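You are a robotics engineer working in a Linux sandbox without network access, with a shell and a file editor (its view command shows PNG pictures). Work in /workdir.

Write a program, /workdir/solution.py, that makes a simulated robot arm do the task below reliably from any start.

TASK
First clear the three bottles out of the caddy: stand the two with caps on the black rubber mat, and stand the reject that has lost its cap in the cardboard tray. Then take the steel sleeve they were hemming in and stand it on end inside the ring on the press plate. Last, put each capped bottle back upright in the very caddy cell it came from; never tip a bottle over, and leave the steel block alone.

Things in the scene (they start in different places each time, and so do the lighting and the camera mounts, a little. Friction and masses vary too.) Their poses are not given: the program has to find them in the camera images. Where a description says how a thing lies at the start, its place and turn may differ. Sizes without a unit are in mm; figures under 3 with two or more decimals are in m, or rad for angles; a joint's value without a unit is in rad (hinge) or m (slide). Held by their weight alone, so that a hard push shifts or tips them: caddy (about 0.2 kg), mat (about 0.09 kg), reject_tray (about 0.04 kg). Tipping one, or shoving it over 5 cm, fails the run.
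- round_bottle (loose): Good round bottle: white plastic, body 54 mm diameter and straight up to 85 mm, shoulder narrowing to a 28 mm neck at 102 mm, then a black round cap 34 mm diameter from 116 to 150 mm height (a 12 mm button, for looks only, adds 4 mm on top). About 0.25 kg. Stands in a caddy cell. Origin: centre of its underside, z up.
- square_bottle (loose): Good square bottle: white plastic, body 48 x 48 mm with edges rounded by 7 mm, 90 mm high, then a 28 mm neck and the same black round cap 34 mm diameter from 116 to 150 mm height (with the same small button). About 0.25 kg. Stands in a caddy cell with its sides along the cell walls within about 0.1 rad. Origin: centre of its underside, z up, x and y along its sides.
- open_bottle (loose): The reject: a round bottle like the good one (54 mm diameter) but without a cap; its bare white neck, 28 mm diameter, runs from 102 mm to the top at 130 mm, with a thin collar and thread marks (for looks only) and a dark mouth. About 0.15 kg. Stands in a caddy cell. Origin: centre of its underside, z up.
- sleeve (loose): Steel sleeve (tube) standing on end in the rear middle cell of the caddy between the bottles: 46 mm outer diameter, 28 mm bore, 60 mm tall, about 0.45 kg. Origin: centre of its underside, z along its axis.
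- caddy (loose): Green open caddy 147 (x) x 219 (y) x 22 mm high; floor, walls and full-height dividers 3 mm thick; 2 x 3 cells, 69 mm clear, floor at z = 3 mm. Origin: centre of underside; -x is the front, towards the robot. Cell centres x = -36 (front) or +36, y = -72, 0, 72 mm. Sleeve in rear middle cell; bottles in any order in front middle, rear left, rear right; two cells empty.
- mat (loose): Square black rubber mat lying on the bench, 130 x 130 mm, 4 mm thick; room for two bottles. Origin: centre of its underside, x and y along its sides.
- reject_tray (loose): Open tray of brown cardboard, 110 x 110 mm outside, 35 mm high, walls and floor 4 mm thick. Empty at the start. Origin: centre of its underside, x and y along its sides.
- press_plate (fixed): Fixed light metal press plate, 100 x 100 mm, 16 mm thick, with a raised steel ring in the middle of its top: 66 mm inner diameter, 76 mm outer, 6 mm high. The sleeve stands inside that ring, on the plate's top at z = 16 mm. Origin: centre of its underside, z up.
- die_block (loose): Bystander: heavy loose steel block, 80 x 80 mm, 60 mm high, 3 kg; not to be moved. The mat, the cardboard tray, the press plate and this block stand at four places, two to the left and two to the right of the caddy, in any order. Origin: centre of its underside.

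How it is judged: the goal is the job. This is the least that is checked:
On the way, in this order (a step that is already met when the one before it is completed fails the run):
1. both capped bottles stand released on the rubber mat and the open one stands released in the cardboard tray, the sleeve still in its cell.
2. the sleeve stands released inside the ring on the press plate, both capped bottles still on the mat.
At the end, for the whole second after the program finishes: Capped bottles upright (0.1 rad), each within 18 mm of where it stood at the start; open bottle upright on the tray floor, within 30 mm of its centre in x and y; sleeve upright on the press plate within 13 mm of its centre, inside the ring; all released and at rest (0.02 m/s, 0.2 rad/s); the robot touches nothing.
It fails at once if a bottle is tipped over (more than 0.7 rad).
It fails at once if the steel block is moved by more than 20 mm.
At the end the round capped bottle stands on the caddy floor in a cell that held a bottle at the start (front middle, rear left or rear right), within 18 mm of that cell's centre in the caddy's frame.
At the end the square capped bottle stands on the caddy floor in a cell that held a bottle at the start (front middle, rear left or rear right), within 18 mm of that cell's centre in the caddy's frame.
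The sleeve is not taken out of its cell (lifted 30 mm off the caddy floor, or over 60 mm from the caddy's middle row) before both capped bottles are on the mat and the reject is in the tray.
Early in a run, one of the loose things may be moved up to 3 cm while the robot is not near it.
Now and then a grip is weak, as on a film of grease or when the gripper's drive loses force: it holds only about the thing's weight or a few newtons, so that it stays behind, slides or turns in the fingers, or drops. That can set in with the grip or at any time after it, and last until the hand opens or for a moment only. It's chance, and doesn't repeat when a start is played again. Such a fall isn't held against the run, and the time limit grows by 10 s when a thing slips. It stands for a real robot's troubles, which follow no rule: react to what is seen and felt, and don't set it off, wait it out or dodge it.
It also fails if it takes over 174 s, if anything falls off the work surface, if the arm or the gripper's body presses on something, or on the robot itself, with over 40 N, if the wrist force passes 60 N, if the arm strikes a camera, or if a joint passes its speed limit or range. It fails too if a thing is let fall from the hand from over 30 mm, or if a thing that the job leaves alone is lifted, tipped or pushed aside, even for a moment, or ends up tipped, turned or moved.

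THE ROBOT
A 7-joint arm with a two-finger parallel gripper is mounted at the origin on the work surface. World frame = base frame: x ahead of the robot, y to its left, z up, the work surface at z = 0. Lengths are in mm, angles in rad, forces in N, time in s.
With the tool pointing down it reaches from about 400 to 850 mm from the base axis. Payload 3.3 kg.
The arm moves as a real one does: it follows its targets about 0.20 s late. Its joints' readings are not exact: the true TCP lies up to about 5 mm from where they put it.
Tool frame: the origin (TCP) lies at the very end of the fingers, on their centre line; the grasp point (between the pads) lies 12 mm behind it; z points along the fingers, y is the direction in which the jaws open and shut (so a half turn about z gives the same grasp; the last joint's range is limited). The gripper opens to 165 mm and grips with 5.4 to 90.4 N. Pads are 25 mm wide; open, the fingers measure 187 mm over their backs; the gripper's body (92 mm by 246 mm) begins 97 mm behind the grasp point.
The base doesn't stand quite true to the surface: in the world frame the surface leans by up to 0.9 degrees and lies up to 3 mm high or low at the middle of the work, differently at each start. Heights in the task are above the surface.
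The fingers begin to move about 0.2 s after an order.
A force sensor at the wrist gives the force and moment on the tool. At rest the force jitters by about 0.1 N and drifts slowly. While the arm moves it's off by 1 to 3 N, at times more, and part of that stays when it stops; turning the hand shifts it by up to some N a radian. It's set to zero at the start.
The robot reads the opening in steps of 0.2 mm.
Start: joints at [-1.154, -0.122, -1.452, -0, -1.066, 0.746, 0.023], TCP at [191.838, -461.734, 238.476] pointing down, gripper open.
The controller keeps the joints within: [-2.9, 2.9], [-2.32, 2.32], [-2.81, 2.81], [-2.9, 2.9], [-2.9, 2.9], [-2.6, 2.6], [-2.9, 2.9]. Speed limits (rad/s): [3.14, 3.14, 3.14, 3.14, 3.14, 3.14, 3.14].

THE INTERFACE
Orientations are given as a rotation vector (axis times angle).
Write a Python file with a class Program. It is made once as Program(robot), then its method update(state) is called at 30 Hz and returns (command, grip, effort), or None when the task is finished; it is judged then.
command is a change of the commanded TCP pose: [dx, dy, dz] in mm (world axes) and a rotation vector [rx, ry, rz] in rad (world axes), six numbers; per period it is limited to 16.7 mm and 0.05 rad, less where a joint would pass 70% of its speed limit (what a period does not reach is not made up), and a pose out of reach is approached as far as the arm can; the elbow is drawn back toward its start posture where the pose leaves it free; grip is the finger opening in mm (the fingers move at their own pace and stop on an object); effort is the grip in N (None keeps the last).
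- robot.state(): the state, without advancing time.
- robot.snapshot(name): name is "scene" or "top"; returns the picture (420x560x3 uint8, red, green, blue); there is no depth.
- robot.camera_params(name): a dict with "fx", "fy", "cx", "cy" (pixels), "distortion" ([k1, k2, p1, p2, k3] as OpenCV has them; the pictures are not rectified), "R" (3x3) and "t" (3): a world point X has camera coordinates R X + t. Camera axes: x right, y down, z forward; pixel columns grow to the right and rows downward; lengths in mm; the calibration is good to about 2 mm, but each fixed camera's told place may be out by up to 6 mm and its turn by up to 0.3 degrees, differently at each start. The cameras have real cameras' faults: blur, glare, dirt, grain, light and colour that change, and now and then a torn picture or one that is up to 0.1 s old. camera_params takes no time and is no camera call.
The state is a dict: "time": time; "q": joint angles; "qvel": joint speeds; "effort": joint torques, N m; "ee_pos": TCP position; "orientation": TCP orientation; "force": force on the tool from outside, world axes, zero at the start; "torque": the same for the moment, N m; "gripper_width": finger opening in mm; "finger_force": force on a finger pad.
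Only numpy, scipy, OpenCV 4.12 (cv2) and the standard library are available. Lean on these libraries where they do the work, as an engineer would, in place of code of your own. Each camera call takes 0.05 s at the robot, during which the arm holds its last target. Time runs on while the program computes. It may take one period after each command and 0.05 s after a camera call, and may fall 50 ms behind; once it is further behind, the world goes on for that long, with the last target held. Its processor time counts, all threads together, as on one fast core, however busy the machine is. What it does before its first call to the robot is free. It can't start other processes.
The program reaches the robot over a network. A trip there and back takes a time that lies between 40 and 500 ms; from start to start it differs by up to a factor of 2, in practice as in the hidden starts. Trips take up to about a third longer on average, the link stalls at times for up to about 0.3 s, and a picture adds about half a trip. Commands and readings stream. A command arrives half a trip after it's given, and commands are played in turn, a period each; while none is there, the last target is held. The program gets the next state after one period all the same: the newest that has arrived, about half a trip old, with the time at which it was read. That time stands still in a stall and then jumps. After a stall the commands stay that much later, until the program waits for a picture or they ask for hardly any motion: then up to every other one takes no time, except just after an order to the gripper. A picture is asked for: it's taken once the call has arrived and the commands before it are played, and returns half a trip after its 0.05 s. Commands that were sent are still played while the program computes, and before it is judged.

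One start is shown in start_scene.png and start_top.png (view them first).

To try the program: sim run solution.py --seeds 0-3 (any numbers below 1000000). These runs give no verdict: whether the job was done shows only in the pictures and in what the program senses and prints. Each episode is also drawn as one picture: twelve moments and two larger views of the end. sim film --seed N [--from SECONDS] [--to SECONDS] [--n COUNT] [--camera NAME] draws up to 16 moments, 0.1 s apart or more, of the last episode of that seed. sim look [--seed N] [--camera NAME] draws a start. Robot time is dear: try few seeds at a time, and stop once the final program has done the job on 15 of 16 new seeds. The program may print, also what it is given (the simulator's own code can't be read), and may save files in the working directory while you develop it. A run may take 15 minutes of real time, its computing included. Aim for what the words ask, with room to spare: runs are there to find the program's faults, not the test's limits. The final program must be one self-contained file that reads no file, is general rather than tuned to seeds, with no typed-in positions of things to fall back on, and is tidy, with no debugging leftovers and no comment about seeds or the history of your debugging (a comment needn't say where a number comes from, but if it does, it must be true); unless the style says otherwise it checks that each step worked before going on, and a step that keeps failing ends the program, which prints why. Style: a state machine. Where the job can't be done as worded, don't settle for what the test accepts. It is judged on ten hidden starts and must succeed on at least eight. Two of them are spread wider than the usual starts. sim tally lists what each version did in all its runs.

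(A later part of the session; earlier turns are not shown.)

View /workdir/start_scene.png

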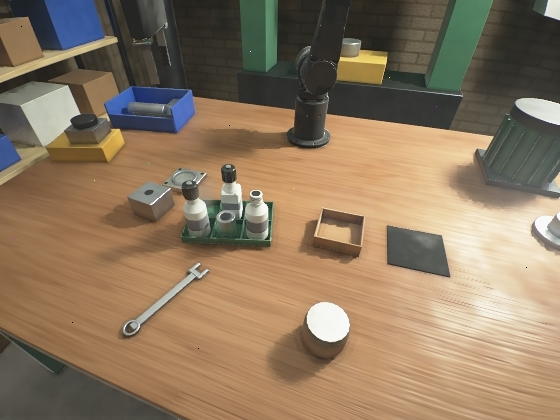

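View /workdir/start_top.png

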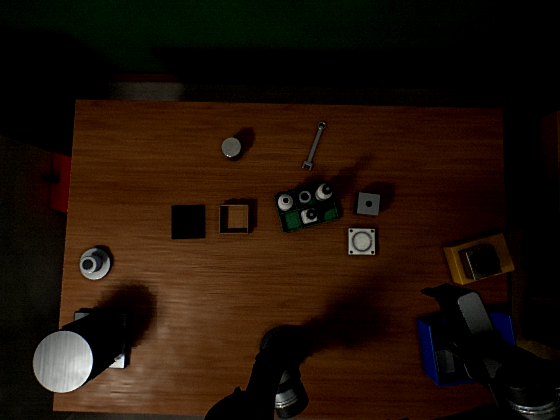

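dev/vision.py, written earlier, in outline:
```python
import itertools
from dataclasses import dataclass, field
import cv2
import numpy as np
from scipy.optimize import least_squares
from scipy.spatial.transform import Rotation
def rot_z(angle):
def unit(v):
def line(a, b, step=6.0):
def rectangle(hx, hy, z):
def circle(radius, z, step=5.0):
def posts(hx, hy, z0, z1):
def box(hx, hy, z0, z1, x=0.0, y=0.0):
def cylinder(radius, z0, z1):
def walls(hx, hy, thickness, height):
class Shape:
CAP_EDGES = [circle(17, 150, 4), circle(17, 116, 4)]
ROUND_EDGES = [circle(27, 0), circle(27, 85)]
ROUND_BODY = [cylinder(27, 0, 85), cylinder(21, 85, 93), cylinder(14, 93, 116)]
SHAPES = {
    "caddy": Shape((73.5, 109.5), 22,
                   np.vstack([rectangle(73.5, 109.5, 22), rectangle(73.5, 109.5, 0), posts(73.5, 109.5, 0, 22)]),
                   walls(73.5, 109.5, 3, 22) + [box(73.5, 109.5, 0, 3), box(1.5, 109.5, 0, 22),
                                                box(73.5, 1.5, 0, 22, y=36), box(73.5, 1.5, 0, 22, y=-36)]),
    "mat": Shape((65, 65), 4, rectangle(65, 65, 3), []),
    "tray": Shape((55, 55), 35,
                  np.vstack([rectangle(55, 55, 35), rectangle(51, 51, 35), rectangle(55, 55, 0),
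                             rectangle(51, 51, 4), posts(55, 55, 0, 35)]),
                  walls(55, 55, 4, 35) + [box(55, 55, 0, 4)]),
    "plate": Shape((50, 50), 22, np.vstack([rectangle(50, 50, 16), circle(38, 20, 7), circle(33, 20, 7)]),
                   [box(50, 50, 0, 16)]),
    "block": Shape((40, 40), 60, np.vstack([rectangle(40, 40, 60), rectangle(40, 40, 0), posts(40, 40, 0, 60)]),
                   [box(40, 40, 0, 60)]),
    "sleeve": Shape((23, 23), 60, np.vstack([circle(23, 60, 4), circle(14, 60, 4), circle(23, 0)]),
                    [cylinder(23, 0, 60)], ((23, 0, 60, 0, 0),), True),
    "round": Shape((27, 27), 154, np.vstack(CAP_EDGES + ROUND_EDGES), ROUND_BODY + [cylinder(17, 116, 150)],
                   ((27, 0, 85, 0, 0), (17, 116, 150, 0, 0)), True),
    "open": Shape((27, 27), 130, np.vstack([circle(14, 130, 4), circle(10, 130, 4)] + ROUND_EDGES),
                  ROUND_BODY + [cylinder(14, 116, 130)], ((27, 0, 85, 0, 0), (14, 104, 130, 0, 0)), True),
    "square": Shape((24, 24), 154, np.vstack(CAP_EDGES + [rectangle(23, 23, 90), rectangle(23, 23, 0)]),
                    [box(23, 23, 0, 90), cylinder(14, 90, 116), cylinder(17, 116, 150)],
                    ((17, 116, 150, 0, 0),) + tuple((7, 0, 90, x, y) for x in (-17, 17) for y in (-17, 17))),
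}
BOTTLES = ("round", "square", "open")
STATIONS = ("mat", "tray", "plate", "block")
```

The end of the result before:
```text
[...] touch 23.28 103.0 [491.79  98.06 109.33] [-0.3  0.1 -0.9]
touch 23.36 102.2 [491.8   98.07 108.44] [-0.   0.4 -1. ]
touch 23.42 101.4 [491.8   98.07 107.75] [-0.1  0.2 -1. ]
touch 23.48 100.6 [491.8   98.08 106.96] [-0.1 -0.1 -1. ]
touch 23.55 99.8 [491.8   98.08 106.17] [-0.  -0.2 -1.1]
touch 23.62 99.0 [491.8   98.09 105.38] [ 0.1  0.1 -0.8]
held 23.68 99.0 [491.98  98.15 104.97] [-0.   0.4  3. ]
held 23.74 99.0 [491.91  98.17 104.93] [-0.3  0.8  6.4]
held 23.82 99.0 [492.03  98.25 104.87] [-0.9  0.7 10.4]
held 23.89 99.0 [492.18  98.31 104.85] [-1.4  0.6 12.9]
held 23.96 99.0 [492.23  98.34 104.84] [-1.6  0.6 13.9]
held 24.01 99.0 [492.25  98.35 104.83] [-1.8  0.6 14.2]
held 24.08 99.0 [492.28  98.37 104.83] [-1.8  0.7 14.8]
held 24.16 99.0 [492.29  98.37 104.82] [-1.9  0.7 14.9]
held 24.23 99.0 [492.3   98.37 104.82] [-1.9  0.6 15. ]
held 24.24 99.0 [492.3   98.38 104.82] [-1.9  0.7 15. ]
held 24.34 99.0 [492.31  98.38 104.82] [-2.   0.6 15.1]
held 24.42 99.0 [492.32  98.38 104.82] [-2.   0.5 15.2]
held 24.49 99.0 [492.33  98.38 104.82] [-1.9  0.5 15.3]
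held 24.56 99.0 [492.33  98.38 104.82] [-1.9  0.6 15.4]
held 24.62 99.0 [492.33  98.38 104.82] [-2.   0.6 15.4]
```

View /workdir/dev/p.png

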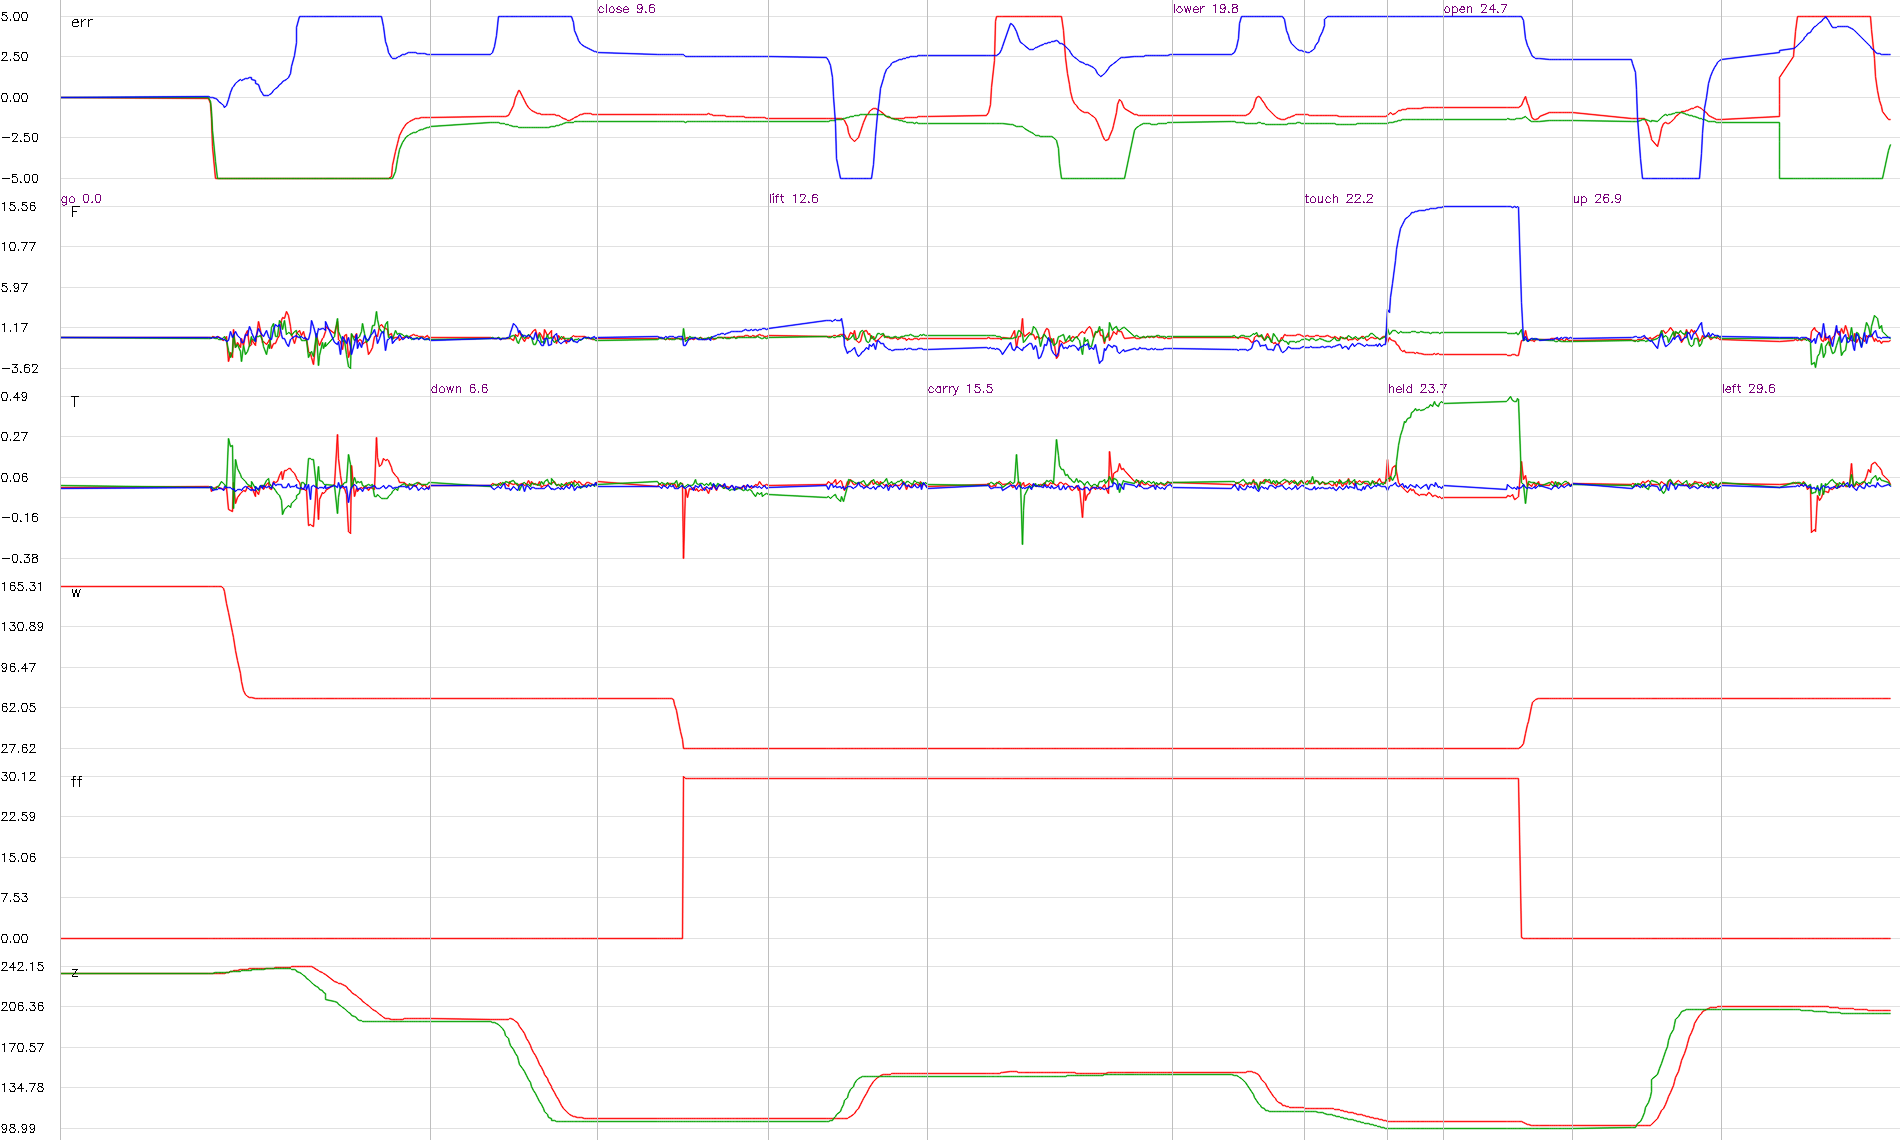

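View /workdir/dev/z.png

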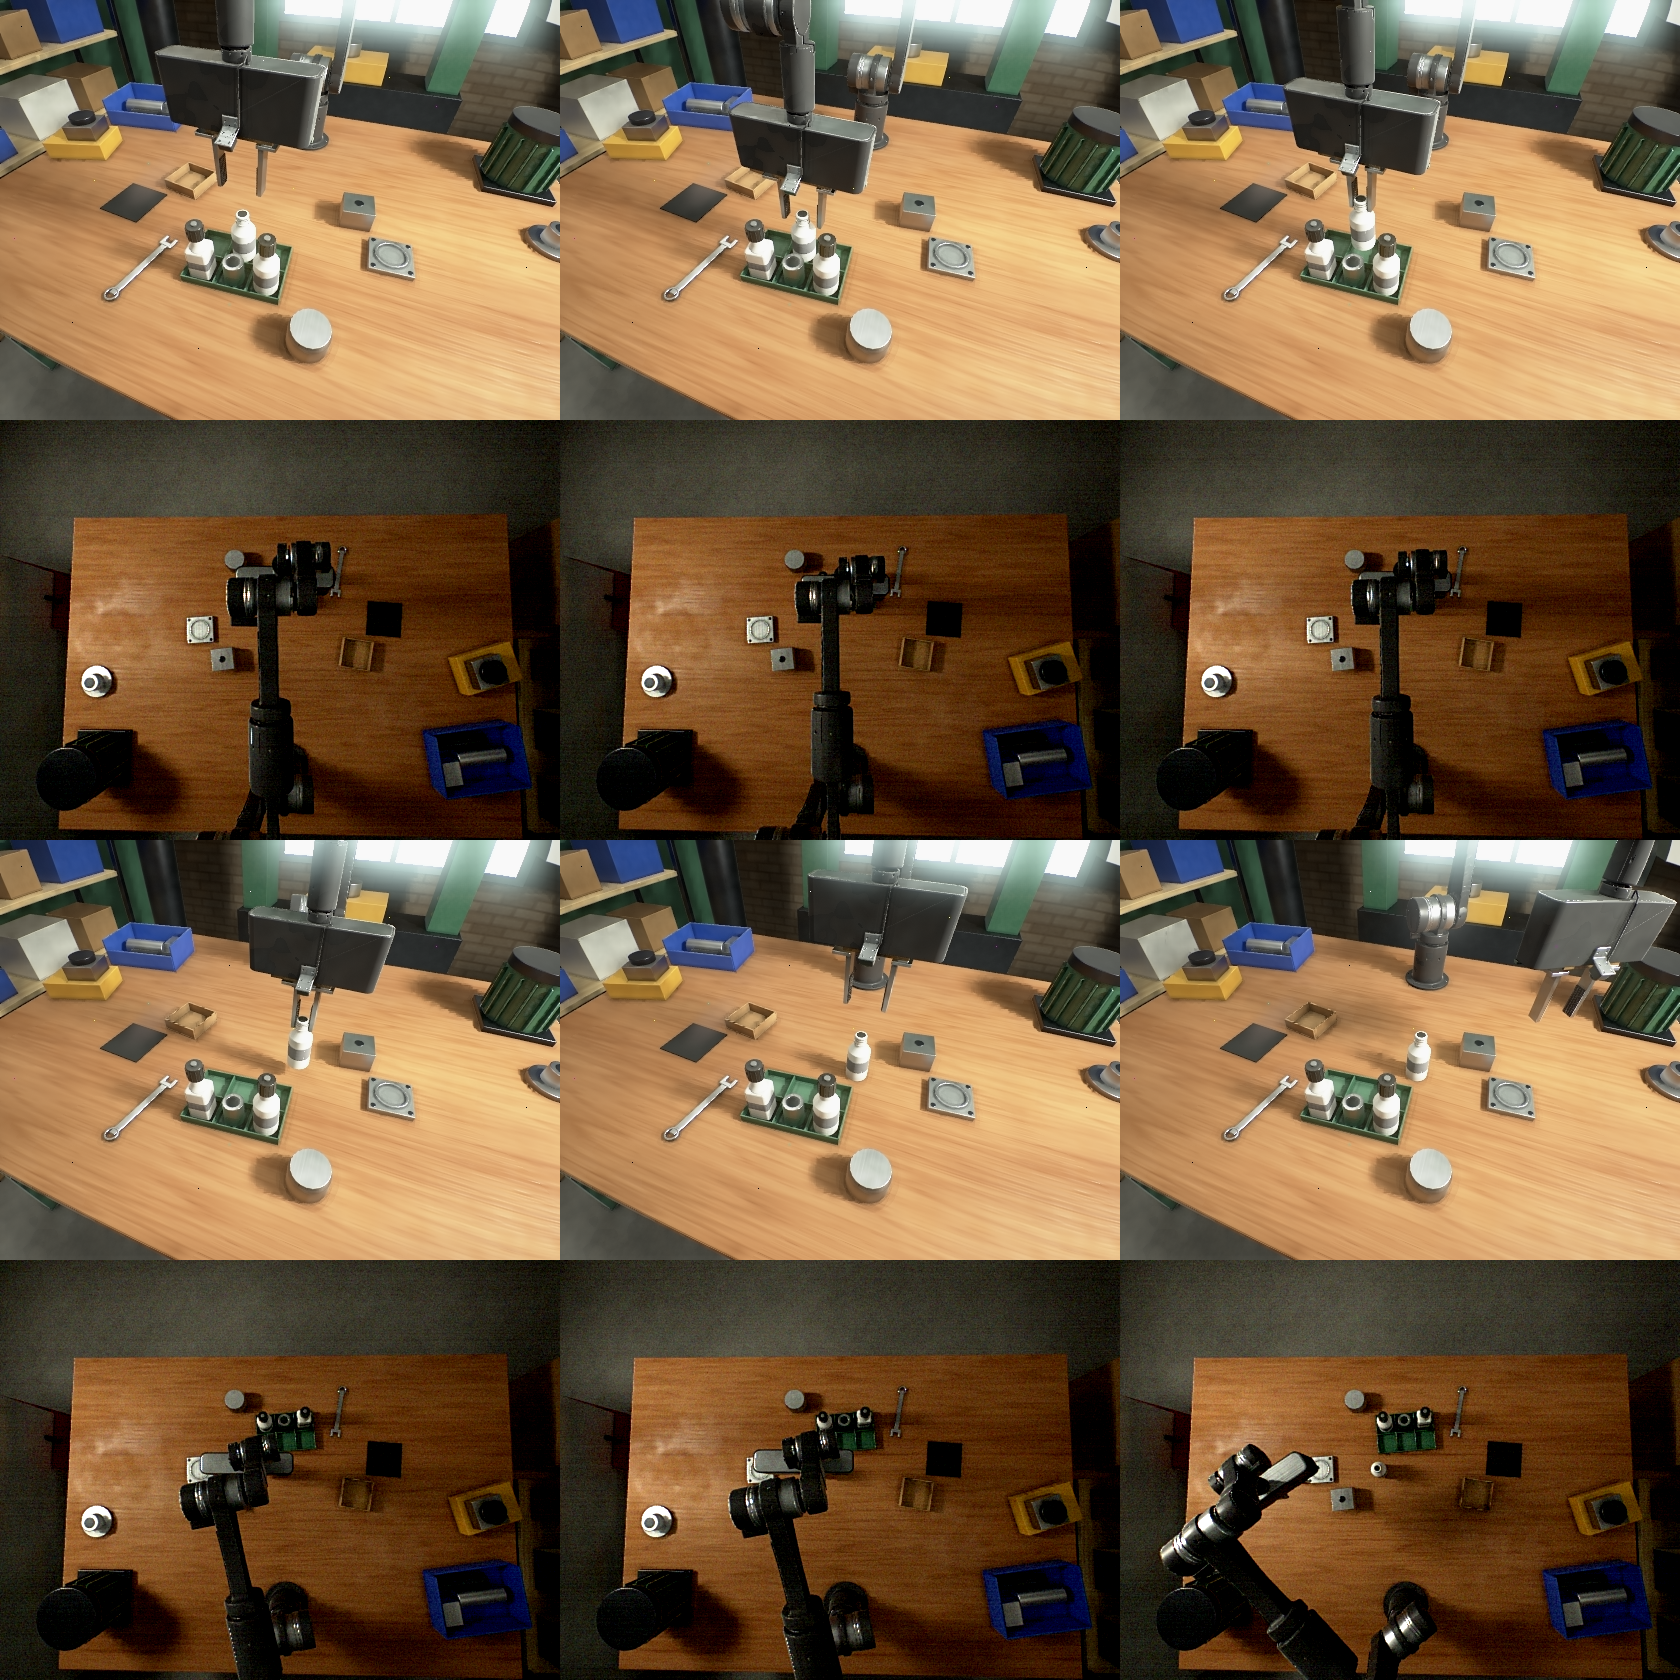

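```bash
cd /workdir; cat > dev/fz.py <<'E'
import sys; sys.path[:0]=['dev']
from vision import *
import pickle
log,pics,cp=pickle.load(open('dev/exp.pkl','rb'))
v=Vision(cp)
for c in v.cameras: v.cameras[c].take(pics[0][1][c])
v.survey(); c=v.cameras['scene']; out=[]
for i in (1,2,3,4,5,6,8,9):
    st=pics[i][0]; c.take(pics[i][1]['scene'])
    R=Rotation.from_rotvec(st['orientation']).as_matrix(); p=st['ee_pos']; w=st['gripper_width']/2
    print(p,R[:,2],w*2,st['q'].round(2))
    P=lambda X:c.project(((np.array(X,float)@R.T+p)-v.bench_t)@v.bench_R)
    u=P([[0,0,-20]])[0].astype(int); k=5; x0,y0=u-(48,70)
    im=cv2.resize(np.pad(c.picture,((0,0),(0,60),(0,0)))[y0:y0+140,x0:x0+96,::-1].clip(0,255).astype(np.uint8),None,fx=k,fy=k,interpolation=cv2.INTER_CUBIC)
    for s in(-1,1):
        e=np.vstack([rectangle(12.5,5.5,0),posts(12.5,5.5,-90,0)])[:,:3]+(0,s*(w+5.5),0)
        for q in (P(e)-(x0,y0)+.5)*k-.5: cv2.circle(im,tuple(q.round().astype(int)),1,(0,255,0),-1)
    for q in (P(rectangle(46,123,-109)[:,:3])-(x0,y0)+.5)*k-.5: cv2.circle(im,tuple(q.round().astype(int)),1,(0,0,255),-1)
    out.append(im)
cv2.imwrite('dev/z.png',np.vstack([np.hstack(out[:4]),np.hstack(out[4:])]))
E
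python3 dev/fz.py
```

View /workdir/dev/z.png

```text
[601.85219002  -3.06877353 195.32939775] [ 0.00448111 -0.00187853 -0.9999882 ] 70.057 [ 0.02  0.12 -1.31 -0.   -0.95  0.76  0.02]
[601.92118902  -1.84665634 107.48185821] [ 0.00485724 -0.00152332 -0.99998704] 70.057 [ 0.02  0.14 -1.45 -0.   -0.91  0.64  0.02]
[601.6900193   -1.80680008 107.18073166] [ 0.00434891 -0.00154487 -0.99998935] 27.625 [ 0.02  0.14 -1.45 -0.   -0.91  0.64  0.02]
[601.82143138  -2.34757462 147.27783708] [ 0.0044526  -0.00166766 -0.9999887 ] 27.625 [ 0.02  0.13 -1.39 -0.   -0.93  0.69  0.02]
[491.8808906   97.67772123 148.45738573] [ 0.00451905 -0.00156806 -0.99998856] 27.625 [ 0.22 -0.12 -1.62 -0.   -1.02  0.61  0.23]
[492.33895305  98.38211452 104.82157001] [ 0.00556036 -0.00152498 -0.99998338] 27.625 [ 0.22 -0.11 -1.69 -0.   -0.99  0.56  0.23]
[491.72626527  97.1068444  206.18866039] [ 0.00432522 -0.001548   -0.99998945] 70.057 [ 0.22 -0.13 -1.52 -0.   -1.05  0.7   0.22]
[428.60990586 347.47119662 202.62066931] [ 0.00400881  0.00105246 -0.99999141] 70.057 [ 0.7  -0.   -1.41 -0.   -1.    0.73  0.11]
```

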